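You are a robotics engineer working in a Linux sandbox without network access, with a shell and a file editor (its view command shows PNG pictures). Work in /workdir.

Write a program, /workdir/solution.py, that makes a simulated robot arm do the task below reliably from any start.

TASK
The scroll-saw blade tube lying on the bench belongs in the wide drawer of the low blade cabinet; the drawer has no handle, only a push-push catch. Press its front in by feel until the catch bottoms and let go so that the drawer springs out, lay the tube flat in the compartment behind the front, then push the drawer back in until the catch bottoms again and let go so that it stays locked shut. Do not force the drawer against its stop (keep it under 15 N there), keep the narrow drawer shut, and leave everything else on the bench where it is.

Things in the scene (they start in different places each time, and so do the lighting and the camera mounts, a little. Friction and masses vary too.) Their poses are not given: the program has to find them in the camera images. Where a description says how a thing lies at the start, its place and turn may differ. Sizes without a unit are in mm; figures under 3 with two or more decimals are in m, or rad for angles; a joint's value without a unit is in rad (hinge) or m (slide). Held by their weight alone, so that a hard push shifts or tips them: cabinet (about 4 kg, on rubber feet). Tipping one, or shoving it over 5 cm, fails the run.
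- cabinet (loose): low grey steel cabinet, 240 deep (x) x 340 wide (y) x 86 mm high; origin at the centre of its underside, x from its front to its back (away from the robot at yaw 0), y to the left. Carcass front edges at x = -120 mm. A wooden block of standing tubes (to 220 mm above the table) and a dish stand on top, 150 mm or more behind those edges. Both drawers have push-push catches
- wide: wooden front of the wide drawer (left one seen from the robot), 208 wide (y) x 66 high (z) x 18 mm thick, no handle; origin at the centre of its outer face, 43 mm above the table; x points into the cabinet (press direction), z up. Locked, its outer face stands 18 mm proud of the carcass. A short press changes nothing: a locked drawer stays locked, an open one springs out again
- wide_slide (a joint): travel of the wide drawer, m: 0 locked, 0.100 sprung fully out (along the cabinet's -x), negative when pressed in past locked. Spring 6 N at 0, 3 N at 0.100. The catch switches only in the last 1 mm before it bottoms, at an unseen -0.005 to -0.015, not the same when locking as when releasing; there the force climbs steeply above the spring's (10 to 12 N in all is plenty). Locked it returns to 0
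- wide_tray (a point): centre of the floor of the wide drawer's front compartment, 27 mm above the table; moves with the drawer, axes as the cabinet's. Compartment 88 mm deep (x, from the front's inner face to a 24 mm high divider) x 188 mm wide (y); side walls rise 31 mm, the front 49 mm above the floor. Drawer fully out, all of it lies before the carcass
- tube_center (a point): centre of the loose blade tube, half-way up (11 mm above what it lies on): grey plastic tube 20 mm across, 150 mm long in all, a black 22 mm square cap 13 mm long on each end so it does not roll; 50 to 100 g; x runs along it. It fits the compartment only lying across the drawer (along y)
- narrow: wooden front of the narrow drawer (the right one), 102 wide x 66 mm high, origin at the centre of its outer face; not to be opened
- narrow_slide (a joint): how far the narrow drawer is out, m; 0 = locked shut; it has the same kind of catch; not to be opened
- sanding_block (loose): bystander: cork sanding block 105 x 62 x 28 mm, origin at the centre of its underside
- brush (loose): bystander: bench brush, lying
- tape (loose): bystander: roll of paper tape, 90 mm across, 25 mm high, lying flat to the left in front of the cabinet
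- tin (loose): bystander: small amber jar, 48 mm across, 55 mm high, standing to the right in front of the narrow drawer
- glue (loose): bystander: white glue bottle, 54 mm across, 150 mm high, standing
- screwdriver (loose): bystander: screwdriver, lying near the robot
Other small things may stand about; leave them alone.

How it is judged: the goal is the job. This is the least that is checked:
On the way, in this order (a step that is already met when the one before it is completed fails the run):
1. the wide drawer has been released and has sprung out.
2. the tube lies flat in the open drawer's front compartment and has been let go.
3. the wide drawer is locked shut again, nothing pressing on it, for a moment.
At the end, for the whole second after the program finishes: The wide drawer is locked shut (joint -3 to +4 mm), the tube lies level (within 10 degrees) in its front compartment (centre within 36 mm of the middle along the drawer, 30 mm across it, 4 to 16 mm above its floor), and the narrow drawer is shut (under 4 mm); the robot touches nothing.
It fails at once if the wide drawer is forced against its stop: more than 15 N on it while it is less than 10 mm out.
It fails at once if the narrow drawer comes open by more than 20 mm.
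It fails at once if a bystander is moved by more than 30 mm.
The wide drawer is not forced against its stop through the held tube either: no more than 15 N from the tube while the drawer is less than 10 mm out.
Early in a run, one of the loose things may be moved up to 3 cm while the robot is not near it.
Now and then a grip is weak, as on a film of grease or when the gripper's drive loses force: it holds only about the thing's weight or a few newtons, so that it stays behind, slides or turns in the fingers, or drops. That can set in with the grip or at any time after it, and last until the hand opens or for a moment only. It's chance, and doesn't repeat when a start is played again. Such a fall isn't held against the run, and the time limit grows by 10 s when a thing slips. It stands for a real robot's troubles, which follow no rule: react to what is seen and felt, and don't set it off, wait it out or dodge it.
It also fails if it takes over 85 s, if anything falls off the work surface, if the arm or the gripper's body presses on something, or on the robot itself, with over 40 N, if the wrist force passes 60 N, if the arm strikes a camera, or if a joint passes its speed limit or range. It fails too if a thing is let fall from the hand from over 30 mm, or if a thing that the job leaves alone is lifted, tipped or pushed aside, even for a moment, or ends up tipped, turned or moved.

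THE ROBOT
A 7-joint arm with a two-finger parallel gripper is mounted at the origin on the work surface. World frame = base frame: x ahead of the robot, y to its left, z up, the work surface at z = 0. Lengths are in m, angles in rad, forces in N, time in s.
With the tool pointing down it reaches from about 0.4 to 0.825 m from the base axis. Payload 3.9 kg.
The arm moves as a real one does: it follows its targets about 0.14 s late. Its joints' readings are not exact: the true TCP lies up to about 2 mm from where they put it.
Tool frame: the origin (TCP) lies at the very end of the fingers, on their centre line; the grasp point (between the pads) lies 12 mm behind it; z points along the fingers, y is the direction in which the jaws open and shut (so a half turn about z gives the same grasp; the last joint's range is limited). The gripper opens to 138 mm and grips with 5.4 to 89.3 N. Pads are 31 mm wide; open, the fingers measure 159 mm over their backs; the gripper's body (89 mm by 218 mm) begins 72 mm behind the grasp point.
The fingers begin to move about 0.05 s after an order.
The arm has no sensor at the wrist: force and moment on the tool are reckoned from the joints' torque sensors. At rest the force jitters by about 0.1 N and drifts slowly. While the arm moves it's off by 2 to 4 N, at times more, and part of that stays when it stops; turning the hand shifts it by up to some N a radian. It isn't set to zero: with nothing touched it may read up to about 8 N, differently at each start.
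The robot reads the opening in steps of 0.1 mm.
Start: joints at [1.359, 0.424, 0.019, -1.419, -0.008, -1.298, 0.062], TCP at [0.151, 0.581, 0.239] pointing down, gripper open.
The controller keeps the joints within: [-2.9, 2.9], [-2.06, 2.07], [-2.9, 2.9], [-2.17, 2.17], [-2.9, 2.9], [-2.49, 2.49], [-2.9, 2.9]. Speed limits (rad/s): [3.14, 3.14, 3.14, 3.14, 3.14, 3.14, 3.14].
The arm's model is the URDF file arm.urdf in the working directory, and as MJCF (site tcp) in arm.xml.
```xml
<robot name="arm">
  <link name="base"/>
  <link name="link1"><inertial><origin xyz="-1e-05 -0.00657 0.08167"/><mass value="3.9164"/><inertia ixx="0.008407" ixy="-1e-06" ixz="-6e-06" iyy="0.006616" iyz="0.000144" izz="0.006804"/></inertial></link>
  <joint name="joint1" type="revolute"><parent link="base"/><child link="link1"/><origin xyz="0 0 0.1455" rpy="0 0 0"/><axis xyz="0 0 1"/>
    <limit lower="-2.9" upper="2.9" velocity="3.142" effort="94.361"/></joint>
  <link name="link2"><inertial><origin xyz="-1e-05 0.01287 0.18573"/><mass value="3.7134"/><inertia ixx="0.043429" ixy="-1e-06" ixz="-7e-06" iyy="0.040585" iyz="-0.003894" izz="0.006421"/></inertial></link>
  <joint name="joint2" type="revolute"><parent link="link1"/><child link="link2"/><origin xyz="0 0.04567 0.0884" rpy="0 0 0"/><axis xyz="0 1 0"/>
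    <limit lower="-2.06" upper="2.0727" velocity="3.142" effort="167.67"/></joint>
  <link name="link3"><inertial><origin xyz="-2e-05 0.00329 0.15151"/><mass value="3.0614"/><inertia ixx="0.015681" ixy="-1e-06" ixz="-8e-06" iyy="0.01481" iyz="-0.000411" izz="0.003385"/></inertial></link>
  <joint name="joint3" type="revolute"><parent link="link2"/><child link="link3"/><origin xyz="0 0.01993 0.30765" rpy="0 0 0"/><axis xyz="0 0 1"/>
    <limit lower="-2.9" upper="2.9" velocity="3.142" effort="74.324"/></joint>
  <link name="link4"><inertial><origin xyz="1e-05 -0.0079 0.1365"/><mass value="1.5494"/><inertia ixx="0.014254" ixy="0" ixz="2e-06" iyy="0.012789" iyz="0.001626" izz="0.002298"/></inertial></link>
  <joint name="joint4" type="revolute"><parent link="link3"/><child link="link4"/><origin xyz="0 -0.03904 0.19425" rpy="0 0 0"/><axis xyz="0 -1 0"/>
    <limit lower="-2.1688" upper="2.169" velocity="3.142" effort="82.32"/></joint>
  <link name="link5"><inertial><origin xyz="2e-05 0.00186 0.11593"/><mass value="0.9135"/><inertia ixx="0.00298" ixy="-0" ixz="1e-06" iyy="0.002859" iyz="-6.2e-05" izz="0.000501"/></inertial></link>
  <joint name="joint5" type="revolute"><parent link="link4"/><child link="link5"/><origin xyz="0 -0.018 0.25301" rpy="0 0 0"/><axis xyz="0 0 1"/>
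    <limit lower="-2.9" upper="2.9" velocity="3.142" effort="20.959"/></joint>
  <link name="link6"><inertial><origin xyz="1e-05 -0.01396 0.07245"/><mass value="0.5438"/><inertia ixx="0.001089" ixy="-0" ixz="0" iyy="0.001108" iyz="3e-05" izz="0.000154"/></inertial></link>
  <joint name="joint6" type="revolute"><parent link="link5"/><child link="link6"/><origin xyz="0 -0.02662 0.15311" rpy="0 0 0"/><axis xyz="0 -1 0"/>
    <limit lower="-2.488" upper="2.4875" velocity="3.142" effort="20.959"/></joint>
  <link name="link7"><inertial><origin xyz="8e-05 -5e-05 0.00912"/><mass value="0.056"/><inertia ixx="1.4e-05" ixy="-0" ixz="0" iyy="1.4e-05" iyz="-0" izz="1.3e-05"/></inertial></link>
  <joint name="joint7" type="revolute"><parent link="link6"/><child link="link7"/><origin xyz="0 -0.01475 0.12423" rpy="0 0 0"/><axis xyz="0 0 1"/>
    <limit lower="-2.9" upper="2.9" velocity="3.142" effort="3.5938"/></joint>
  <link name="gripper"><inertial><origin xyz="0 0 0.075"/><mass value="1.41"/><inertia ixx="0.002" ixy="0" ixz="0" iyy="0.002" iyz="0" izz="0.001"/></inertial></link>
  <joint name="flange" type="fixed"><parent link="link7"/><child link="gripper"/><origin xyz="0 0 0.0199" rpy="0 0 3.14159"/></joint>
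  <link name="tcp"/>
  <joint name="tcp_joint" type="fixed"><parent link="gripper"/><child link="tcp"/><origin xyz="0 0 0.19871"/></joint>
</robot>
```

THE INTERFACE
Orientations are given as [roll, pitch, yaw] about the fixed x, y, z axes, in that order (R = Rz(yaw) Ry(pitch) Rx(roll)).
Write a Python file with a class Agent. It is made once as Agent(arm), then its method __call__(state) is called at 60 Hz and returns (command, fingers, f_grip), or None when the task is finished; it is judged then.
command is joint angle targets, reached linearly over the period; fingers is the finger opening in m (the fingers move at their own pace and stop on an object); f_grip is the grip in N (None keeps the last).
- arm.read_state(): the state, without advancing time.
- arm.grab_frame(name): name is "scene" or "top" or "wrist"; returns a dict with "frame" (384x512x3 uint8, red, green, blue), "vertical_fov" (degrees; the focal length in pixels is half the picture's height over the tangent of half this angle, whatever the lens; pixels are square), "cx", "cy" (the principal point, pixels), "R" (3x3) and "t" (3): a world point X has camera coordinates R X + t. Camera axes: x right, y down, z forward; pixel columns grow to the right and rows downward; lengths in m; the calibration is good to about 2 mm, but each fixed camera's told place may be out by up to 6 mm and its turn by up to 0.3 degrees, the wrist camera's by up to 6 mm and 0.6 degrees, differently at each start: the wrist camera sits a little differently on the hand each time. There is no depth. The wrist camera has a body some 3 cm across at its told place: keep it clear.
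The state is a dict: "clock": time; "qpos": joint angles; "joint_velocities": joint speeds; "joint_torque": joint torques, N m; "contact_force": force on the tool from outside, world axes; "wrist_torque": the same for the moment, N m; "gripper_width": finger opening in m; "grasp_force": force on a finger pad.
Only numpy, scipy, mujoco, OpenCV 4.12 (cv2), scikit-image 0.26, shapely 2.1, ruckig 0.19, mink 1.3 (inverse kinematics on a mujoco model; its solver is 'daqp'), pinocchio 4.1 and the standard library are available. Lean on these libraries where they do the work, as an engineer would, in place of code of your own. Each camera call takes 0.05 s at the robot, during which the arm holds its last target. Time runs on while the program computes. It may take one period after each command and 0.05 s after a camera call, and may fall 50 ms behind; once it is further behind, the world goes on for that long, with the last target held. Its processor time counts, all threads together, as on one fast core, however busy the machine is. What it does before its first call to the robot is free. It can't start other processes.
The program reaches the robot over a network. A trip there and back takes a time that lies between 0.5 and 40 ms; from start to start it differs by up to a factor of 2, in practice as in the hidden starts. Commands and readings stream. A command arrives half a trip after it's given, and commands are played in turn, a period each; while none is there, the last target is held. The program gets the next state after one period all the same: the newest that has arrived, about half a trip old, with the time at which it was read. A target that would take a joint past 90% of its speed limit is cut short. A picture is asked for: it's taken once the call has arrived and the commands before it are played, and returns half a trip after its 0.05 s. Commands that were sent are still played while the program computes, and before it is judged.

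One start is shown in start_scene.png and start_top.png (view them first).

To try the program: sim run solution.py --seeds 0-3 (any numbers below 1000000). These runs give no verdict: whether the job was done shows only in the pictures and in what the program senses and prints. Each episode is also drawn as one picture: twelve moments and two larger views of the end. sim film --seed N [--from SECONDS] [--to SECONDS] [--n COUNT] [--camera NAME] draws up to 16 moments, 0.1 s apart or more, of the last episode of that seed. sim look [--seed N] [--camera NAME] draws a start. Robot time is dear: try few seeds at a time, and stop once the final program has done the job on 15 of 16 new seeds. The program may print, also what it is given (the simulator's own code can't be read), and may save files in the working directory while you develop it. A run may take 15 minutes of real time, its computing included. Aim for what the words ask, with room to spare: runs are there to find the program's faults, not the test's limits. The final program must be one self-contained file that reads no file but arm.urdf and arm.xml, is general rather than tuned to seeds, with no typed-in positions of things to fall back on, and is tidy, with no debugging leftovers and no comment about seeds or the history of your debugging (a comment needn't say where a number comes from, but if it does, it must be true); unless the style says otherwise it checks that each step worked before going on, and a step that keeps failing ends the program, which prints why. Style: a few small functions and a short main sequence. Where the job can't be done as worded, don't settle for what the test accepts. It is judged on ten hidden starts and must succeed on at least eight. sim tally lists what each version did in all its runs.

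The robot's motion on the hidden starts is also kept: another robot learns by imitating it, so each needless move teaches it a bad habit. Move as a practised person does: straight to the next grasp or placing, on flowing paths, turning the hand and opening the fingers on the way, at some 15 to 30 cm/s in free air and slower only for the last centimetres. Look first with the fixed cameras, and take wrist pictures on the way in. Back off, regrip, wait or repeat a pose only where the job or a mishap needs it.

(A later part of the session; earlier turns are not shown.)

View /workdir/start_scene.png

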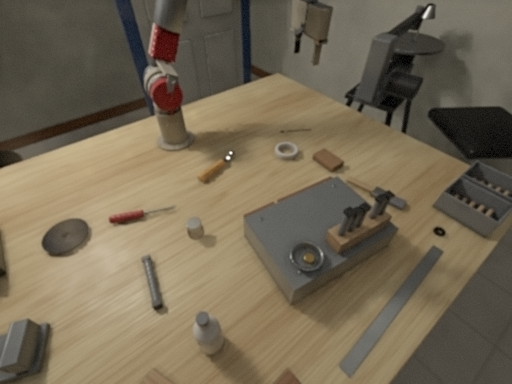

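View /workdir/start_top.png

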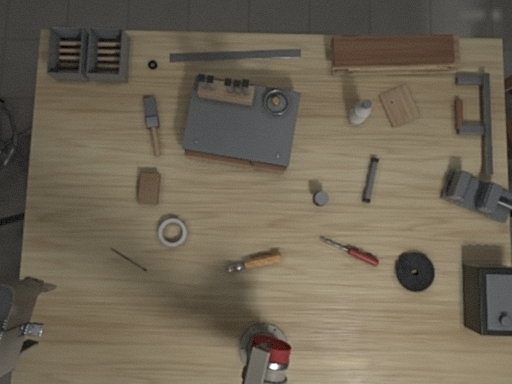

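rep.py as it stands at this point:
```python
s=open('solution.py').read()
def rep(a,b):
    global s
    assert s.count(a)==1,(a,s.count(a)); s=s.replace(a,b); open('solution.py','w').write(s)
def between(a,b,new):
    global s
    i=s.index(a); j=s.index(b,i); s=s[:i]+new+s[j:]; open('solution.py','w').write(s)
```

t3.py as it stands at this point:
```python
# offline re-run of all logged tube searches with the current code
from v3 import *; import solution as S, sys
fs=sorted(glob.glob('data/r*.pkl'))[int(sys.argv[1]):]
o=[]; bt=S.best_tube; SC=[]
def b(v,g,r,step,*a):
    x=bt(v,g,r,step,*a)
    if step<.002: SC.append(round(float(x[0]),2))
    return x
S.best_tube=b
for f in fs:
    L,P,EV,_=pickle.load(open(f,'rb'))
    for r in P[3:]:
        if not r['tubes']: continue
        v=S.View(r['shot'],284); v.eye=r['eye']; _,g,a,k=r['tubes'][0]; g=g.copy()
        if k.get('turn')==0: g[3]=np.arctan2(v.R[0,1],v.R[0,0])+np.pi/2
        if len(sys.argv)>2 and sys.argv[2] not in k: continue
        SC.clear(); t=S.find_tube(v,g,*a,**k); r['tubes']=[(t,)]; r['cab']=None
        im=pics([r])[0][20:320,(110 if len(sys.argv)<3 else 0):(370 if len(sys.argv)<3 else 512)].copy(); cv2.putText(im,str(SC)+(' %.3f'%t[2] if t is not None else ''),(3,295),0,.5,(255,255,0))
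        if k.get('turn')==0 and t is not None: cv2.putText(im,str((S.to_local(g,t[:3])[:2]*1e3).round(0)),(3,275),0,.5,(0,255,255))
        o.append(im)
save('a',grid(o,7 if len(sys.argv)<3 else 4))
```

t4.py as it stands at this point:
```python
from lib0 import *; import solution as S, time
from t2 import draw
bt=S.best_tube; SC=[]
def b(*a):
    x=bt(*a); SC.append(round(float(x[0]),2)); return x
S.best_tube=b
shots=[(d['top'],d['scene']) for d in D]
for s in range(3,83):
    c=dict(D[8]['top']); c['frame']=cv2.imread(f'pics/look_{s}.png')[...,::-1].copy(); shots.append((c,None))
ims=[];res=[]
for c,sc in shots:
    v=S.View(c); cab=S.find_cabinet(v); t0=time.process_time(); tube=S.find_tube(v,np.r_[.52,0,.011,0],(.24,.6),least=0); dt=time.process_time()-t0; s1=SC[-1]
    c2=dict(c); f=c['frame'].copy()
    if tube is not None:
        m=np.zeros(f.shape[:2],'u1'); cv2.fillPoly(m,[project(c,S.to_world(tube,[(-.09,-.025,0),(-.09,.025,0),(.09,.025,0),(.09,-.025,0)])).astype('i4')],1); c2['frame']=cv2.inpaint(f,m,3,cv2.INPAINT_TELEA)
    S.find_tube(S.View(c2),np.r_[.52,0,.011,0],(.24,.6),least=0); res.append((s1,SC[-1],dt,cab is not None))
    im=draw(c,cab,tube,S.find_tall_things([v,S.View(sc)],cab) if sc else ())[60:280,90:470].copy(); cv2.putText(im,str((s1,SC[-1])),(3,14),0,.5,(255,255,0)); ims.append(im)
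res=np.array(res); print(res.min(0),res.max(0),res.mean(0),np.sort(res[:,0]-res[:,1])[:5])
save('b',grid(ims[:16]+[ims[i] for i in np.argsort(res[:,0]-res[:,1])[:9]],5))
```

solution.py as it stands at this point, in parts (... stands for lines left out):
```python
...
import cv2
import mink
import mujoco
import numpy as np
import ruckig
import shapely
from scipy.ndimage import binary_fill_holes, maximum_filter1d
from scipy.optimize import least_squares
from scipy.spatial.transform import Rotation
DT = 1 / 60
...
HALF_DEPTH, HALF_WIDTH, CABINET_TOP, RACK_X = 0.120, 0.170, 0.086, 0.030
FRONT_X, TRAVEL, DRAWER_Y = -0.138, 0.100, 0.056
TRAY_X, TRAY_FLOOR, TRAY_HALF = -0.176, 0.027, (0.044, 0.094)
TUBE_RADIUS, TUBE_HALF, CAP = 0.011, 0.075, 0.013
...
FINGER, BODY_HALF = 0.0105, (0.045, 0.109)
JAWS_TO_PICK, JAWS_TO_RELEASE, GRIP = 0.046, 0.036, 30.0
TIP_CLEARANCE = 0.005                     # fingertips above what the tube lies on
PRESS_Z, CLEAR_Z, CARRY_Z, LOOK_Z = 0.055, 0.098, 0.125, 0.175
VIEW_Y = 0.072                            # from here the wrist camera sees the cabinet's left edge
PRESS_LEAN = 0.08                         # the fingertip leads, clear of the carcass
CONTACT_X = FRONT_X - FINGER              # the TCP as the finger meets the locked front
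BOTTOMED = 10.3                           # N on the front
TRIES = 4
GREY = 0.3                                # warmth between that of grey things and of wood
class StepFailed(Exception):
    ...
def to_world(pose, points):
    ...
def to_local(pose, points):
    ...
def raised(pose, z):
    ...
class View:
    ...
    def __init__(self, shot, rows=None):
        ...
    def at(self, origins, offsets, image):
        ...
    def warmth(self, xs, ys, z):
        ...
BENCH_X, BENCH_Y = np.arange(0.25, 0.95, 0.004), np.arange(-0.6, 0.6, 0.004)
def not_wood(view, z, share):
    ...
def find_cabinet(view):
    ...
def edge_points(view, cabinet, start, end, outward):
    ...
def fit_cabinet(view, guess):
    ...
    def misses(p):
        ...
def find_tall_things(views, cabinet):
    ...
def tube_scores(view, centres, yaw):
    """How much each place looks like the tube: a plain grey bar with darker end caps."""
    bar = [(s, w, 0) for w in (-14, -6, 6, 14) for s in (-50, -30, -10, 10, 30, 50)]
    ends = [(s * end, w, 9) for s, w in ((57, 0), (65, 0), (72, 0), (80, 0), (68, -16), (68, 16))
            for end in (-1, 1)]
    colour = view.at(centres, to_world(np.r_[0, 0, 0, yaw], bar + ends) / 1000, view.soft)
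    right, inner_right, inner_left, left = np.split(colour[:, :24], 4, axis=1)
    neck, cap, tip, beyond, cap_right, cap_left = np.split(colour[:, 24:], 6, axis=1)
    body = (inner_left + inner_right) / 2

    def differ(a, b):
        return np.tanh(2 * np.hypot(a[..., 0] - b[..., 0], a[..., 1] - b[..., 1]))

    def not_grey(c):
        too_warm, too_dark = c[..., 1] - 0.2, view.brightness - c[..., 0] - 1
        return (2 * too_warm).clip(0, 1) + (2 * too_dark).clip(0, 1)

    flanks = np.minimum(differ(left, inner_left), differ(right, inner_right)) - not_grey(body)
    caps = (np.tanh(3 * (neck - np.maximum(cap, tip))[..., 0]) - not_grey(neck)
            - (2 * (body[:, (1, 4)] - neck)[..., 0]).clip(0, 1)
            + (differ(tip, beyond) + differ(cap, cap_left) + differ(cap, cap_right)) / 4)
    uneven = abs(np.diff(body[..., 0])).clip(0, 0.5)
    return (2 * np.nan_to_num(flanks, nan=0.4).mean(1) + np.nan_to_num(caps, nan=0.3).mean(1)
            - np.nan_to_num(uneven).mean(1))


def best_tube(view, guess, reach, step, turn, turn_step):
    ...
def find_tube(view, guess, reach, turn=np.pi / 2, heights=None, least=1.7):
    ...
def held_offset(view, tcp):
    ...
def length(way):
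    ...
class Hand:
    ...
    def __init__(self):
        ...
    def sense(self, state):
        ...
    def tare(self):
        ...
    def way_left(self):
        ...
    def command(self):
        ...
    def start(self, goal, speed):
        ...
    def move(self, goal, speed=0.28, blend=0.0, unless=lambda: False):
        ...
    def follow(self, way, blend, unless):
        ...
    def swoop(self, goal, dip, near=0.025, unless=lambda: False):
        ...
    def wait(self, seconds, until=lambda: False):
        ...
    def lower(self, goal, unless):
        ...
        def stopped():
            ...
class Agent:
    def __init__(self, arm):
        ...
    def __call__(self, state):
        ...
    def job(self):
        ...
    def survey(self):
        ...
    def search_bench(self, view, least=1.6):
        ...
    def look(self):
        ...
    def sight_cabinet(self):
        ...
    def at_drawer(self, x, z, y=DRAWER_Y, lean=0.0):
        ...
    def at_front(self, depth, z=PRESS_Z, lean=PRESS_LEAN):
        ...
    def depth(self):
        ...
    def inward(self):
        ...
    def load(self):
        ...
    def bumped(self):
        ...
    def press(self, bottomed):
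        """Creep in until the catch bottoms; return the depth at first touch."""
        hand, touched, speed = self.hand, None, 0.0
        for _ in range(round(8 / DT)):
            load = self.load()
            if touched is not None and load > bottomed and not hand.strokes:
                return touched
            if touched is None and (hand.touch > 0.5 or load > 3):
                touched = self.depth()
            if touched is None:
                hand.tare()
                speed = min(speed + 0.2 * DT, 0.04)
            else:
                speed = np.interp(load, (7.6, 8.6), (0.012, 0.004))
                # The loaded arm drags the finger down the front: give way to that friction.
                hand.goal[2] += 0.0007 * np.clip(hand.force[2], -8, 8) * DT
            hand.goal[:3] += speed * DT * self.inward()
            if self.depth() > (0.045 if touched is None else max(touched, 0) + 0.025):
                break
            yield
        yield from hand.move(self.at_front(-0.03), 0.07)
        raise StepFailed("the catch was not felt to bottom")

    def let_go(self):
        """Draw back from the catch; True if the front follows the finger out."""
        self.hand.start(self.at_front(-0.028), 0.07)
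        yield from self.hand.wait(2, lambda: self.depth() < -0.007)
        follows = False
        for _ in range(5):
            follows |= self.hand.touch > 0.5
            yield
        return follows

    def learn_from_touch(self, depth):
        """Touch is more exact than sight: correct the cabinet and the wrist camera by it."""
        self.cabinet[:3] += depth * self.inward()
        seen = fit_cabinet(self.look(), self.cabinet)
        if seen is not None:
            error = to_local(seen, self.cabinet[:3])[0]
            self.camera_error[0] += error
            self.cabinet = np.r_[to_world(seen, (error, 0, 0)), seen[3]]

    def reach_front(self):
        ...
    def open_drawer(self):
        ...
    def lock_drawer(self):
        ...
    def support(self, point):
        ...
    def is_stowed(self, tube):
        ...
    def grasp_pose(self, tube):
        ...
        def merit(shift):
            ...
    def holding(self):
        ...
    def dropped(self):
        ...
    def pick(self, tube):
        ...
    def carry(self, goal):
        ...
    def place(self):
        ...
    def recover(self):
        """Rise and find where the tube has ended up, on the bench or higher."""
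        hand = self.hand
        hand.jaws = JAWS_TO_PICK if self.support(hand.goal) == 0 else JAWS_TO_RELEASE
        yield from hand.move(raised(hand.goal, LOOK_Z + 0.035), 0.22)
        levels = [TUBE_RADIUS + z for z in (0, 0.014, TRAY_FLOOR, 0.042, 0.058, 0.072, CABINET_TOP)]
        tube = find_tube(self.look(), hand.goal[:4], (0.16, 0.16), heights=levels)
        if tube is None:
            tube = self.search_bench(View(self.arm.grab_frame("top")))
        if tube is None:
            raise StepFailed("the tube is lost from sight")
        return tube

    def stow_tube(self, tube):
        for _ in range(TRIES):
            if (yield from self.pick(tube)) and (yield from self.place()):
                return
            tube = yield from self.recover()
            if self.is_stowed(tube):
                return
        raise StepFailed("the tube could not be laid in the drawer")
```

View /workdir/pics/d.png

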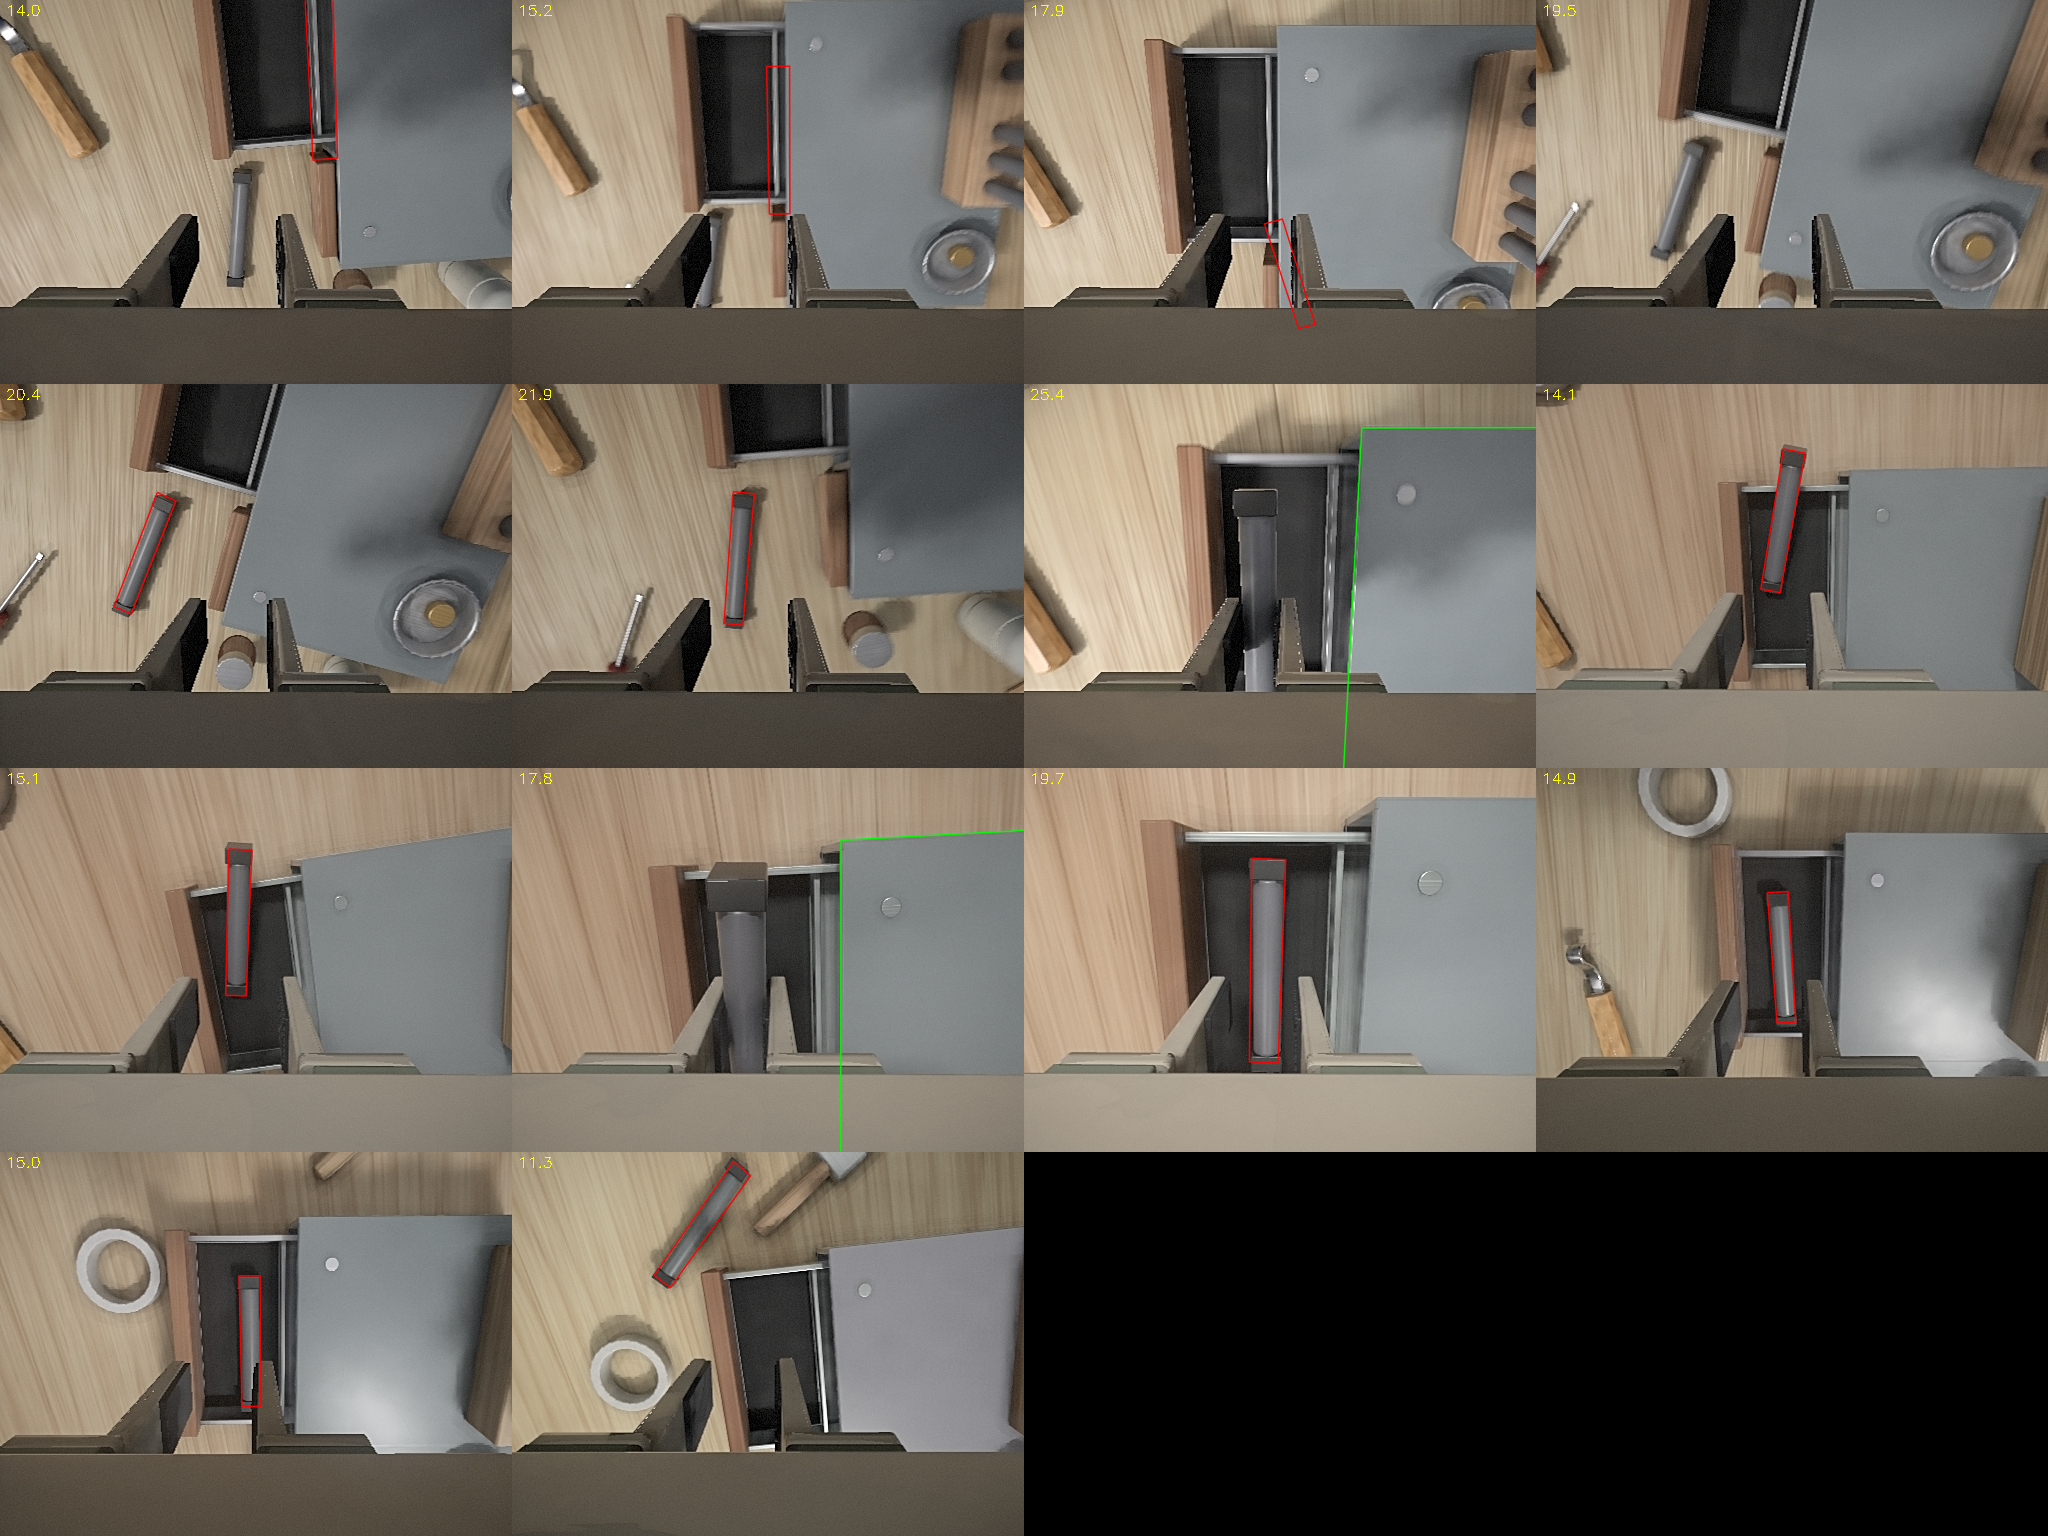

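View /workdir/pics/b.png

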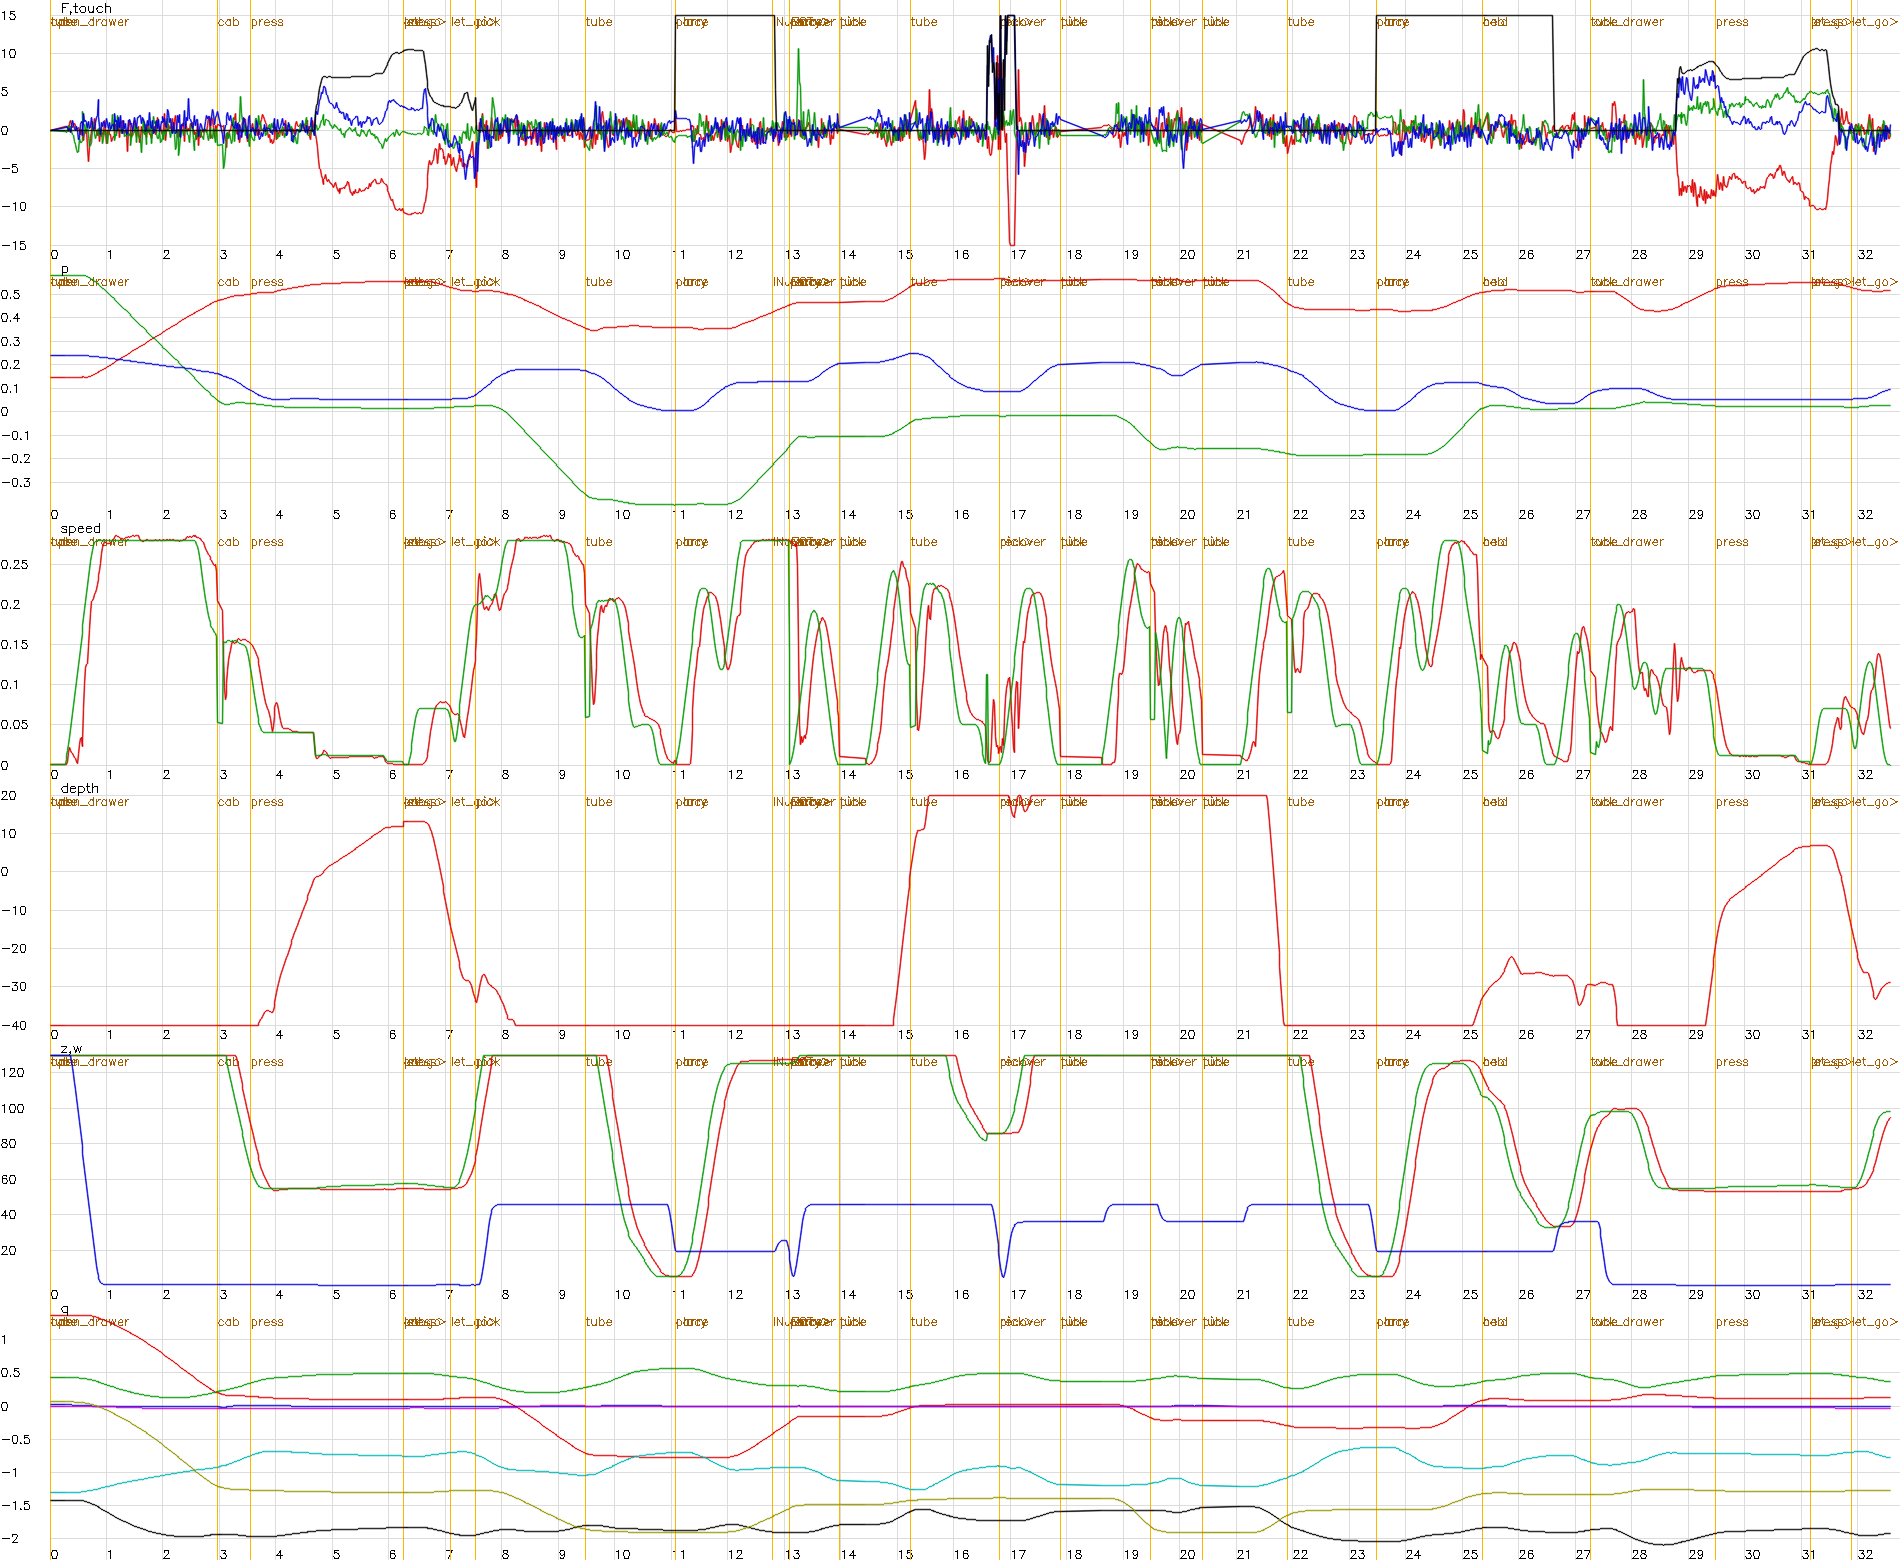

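```bash
cd /workdir; python - <<'E'
from rep import *
rep("for w in (-14, -6, 6, 14)","for w in (-14, -6, -2, 2, 6, 14)")
between("    right, inner_right","    def differ",'''    across = colour[:, :36].reshape(-1, 6, 6, 2).swapaxes(0, 1)
    right, inner_right, _, _, inner_left, left = across
    neck, cap, tip, beyond, cap_right, cap_left = np.split(colour[:, 36:], 6, axis=1)
    body = across[1:5].mean(0)

''')
rep('''    flanks = np.minimum(differ(left, inner_left), differ(right, inner_right)) - not_grey(body)
''','''    streaks = (abs(np.diff(across[1:5, ..., 0], axis=0)).max(0) - 0.15).clip(0, 0.5)
    flanks = (np.minimum(differ(left, inner_left), differ(right, inner_right))
              - not_grey(body) - 2 * streaks)
''')
rep("+ 0.012\n","+ 0.014\n")
rep('''                # The loaded arm drags the finger down the front: give way to that friction.
                hand.goal[2] += 0.0007 * np.clip(hand.force[2], -8, 8) * DT
''','''                # The loaded arm drags the finger over the front: give way to that friction.
                friction = hand.force - (hand.force @ self.inward()) * self.inward()
                hand.goal[:3] += 0.0007 * friction.clip(-8, 8) * DT
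''')
rep("or load > 3)","or load > 5)")
rep("self.depth() < -0.007","self.depth() < -0.01")
rep("error = to_local(seen, self.cabinet[:3])[0]","error = np.clip(to_local(seen, self.cabinet[:3])[0], -0.01, 0.01)")
between("        yield from hand.move(raised(hand.goal, LOOK_Z + 0.035)","    def stow_tube",'''        lost_at = hand.position[:2]
        yield from hand.move(raised(hand.goal, LOOK_Z + 0.035), 0.22, 0.06)
        yield from hand.move(np.r_[lost_at, hand.goal[2:]])
        levels = [TUBE_RADIUS + z for z in (0, 0.014, TRAY_FLOOR, 0.042, 0.058, 0.072, CABINET_TOP)]
        tube = find_tube(self.look(), hand.goal[:4], (0.14, 0.14), heights=levels, least=2.0)
        for name in ("top", "scene"):
            if tube is None:
                tube = self.search_bench(View(self.arm.grab_frame(name)))
        if tube is None:
            raise StepFailed("the tube is lost from sight")
        return tube

''')
E
python t3.py 0 heights; cp pics/a.png pics/d.png; python t3.py 11;  OMP_NUM_THREADS=1 python t4.py
```

View /workdir/pics/d.png

View /workdir/pics/a.png

```text
[1.28       0.69       0.11756148 1.        ] [2.61       1.5        0.33266163 1.        ] [2.23854167 1.005625   0.19789215 1.        ] [0.1  0.64 0.7  0.7  0.75]
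```

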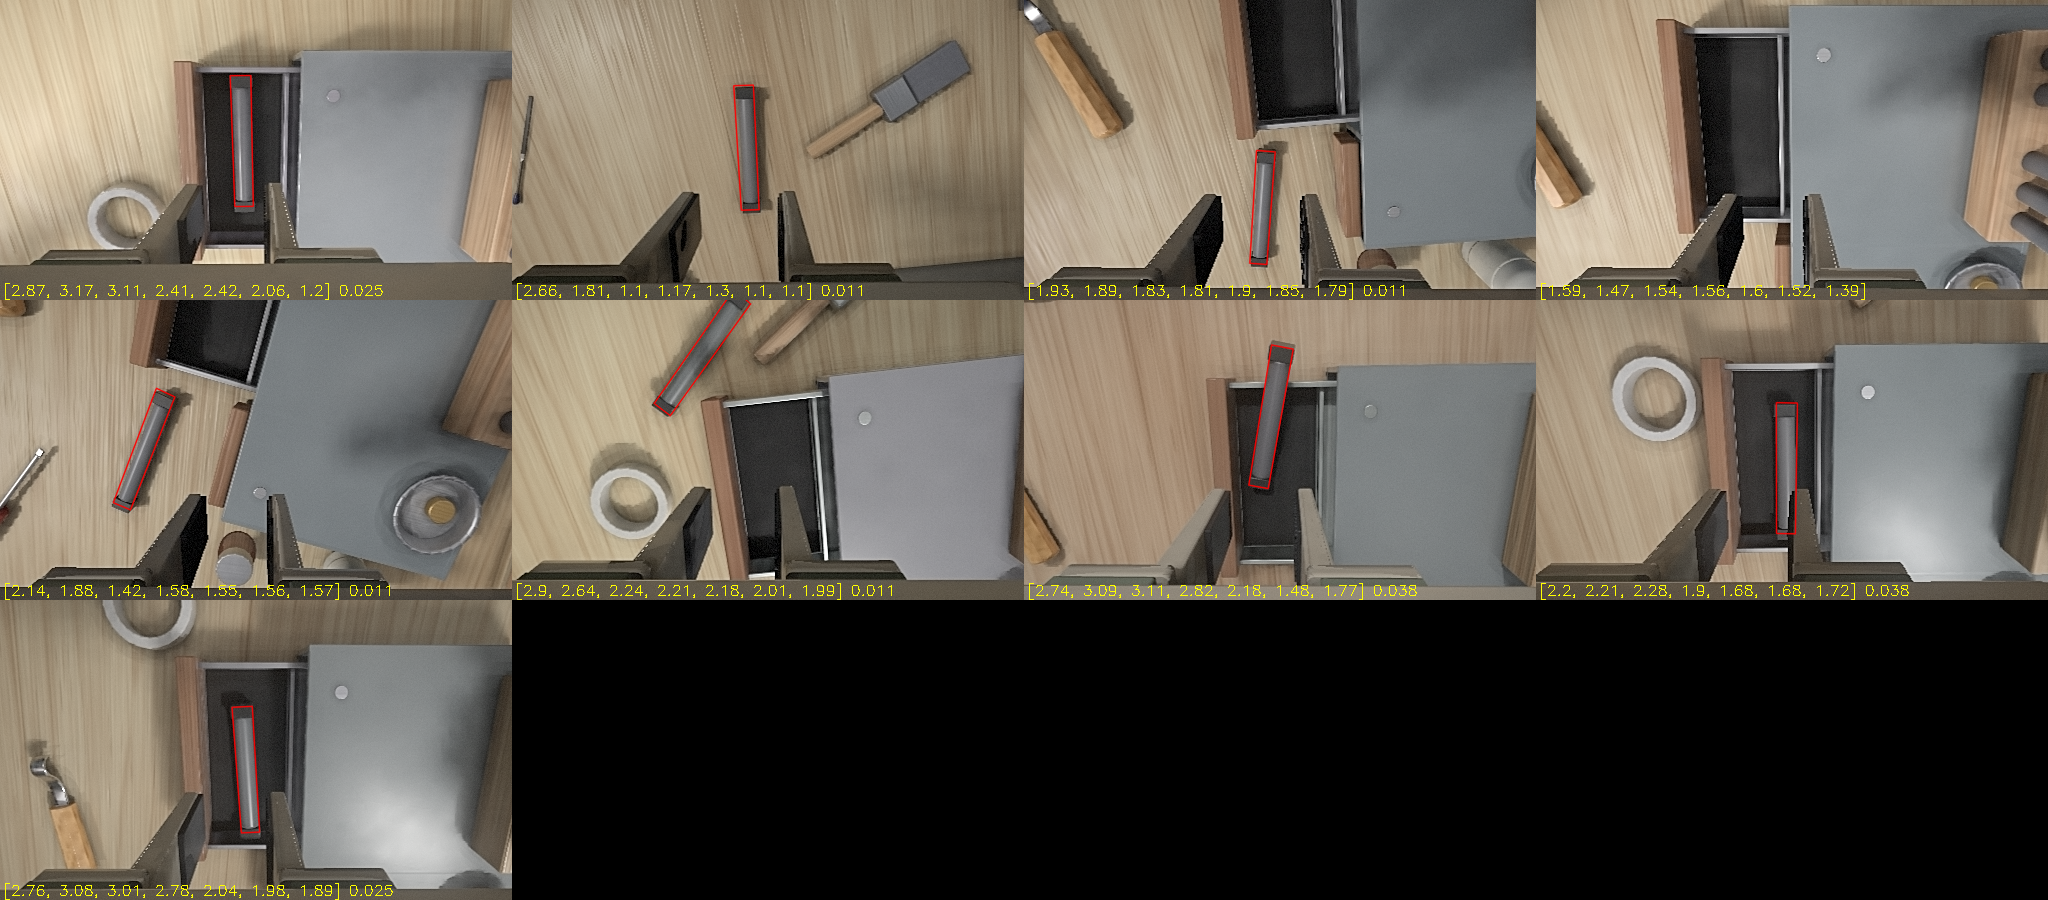

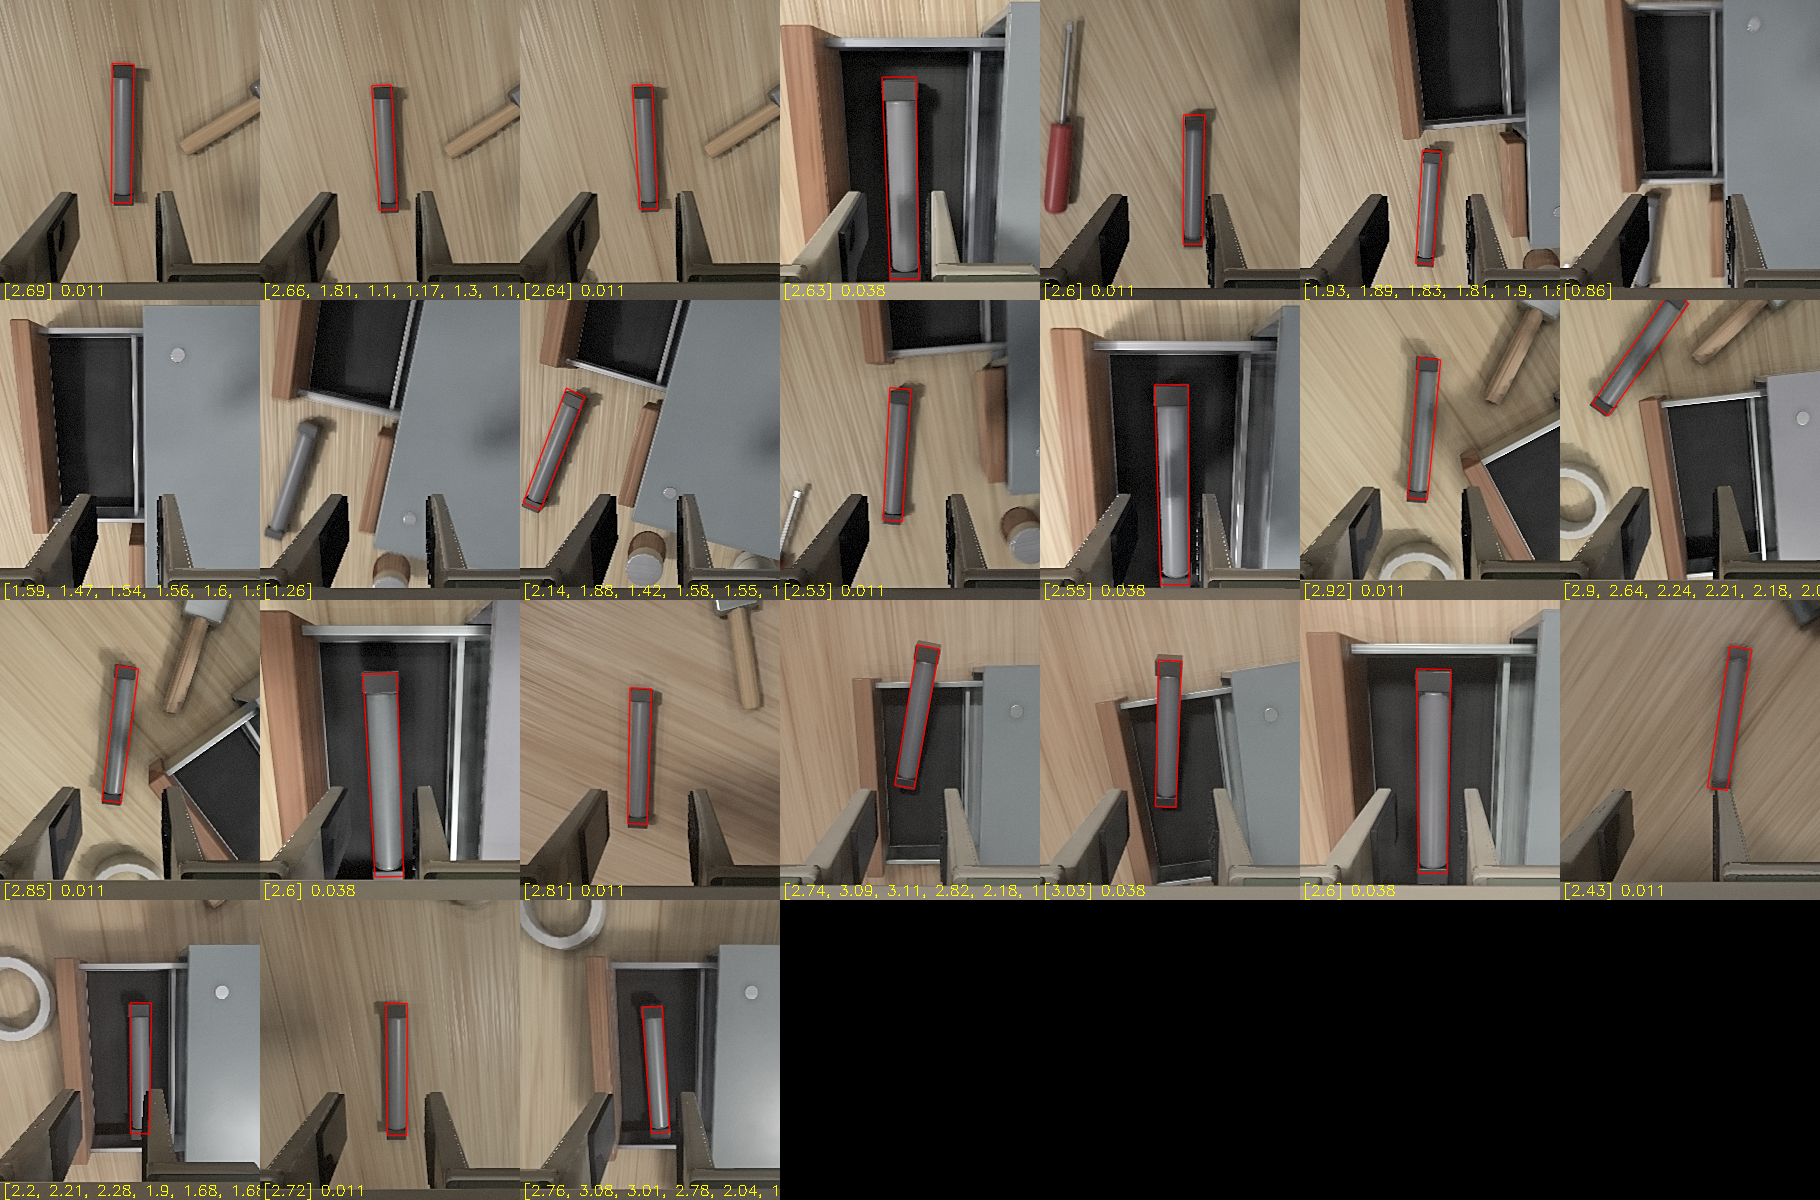

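```bash
cd /workdir; python - <<'E'
from rep import *
rep(".max(0) - 0.15).clip",".max(0) - 0.2).clip")
rep("(0, 0.014, TRAY_FLOOR,","(0, TRAY_FLOOR,"); rep("least=2.0","least=1.8")
E
OMP_NUM_THREADS=1 python t4.py; python -c "
import cv2; im=cv2.imread('pics/b.png'); cv2.imwrite('pics/b.png',cv2.resize(im[660:880,380:1520],None,fx=1.7,fy=1.7))"; python t3.py 0 heights
```

View /workdir/pics/b.png

View /workdir/pics/a.png

```text
[1.45      0.69      0.1132748 1.       ] [2.63       1.5        0.32542728 1.        ] [2.2665625  1.01020833 0.19751578 1.        ] [0.27 0.66 0.68 0.71 0.74]
```

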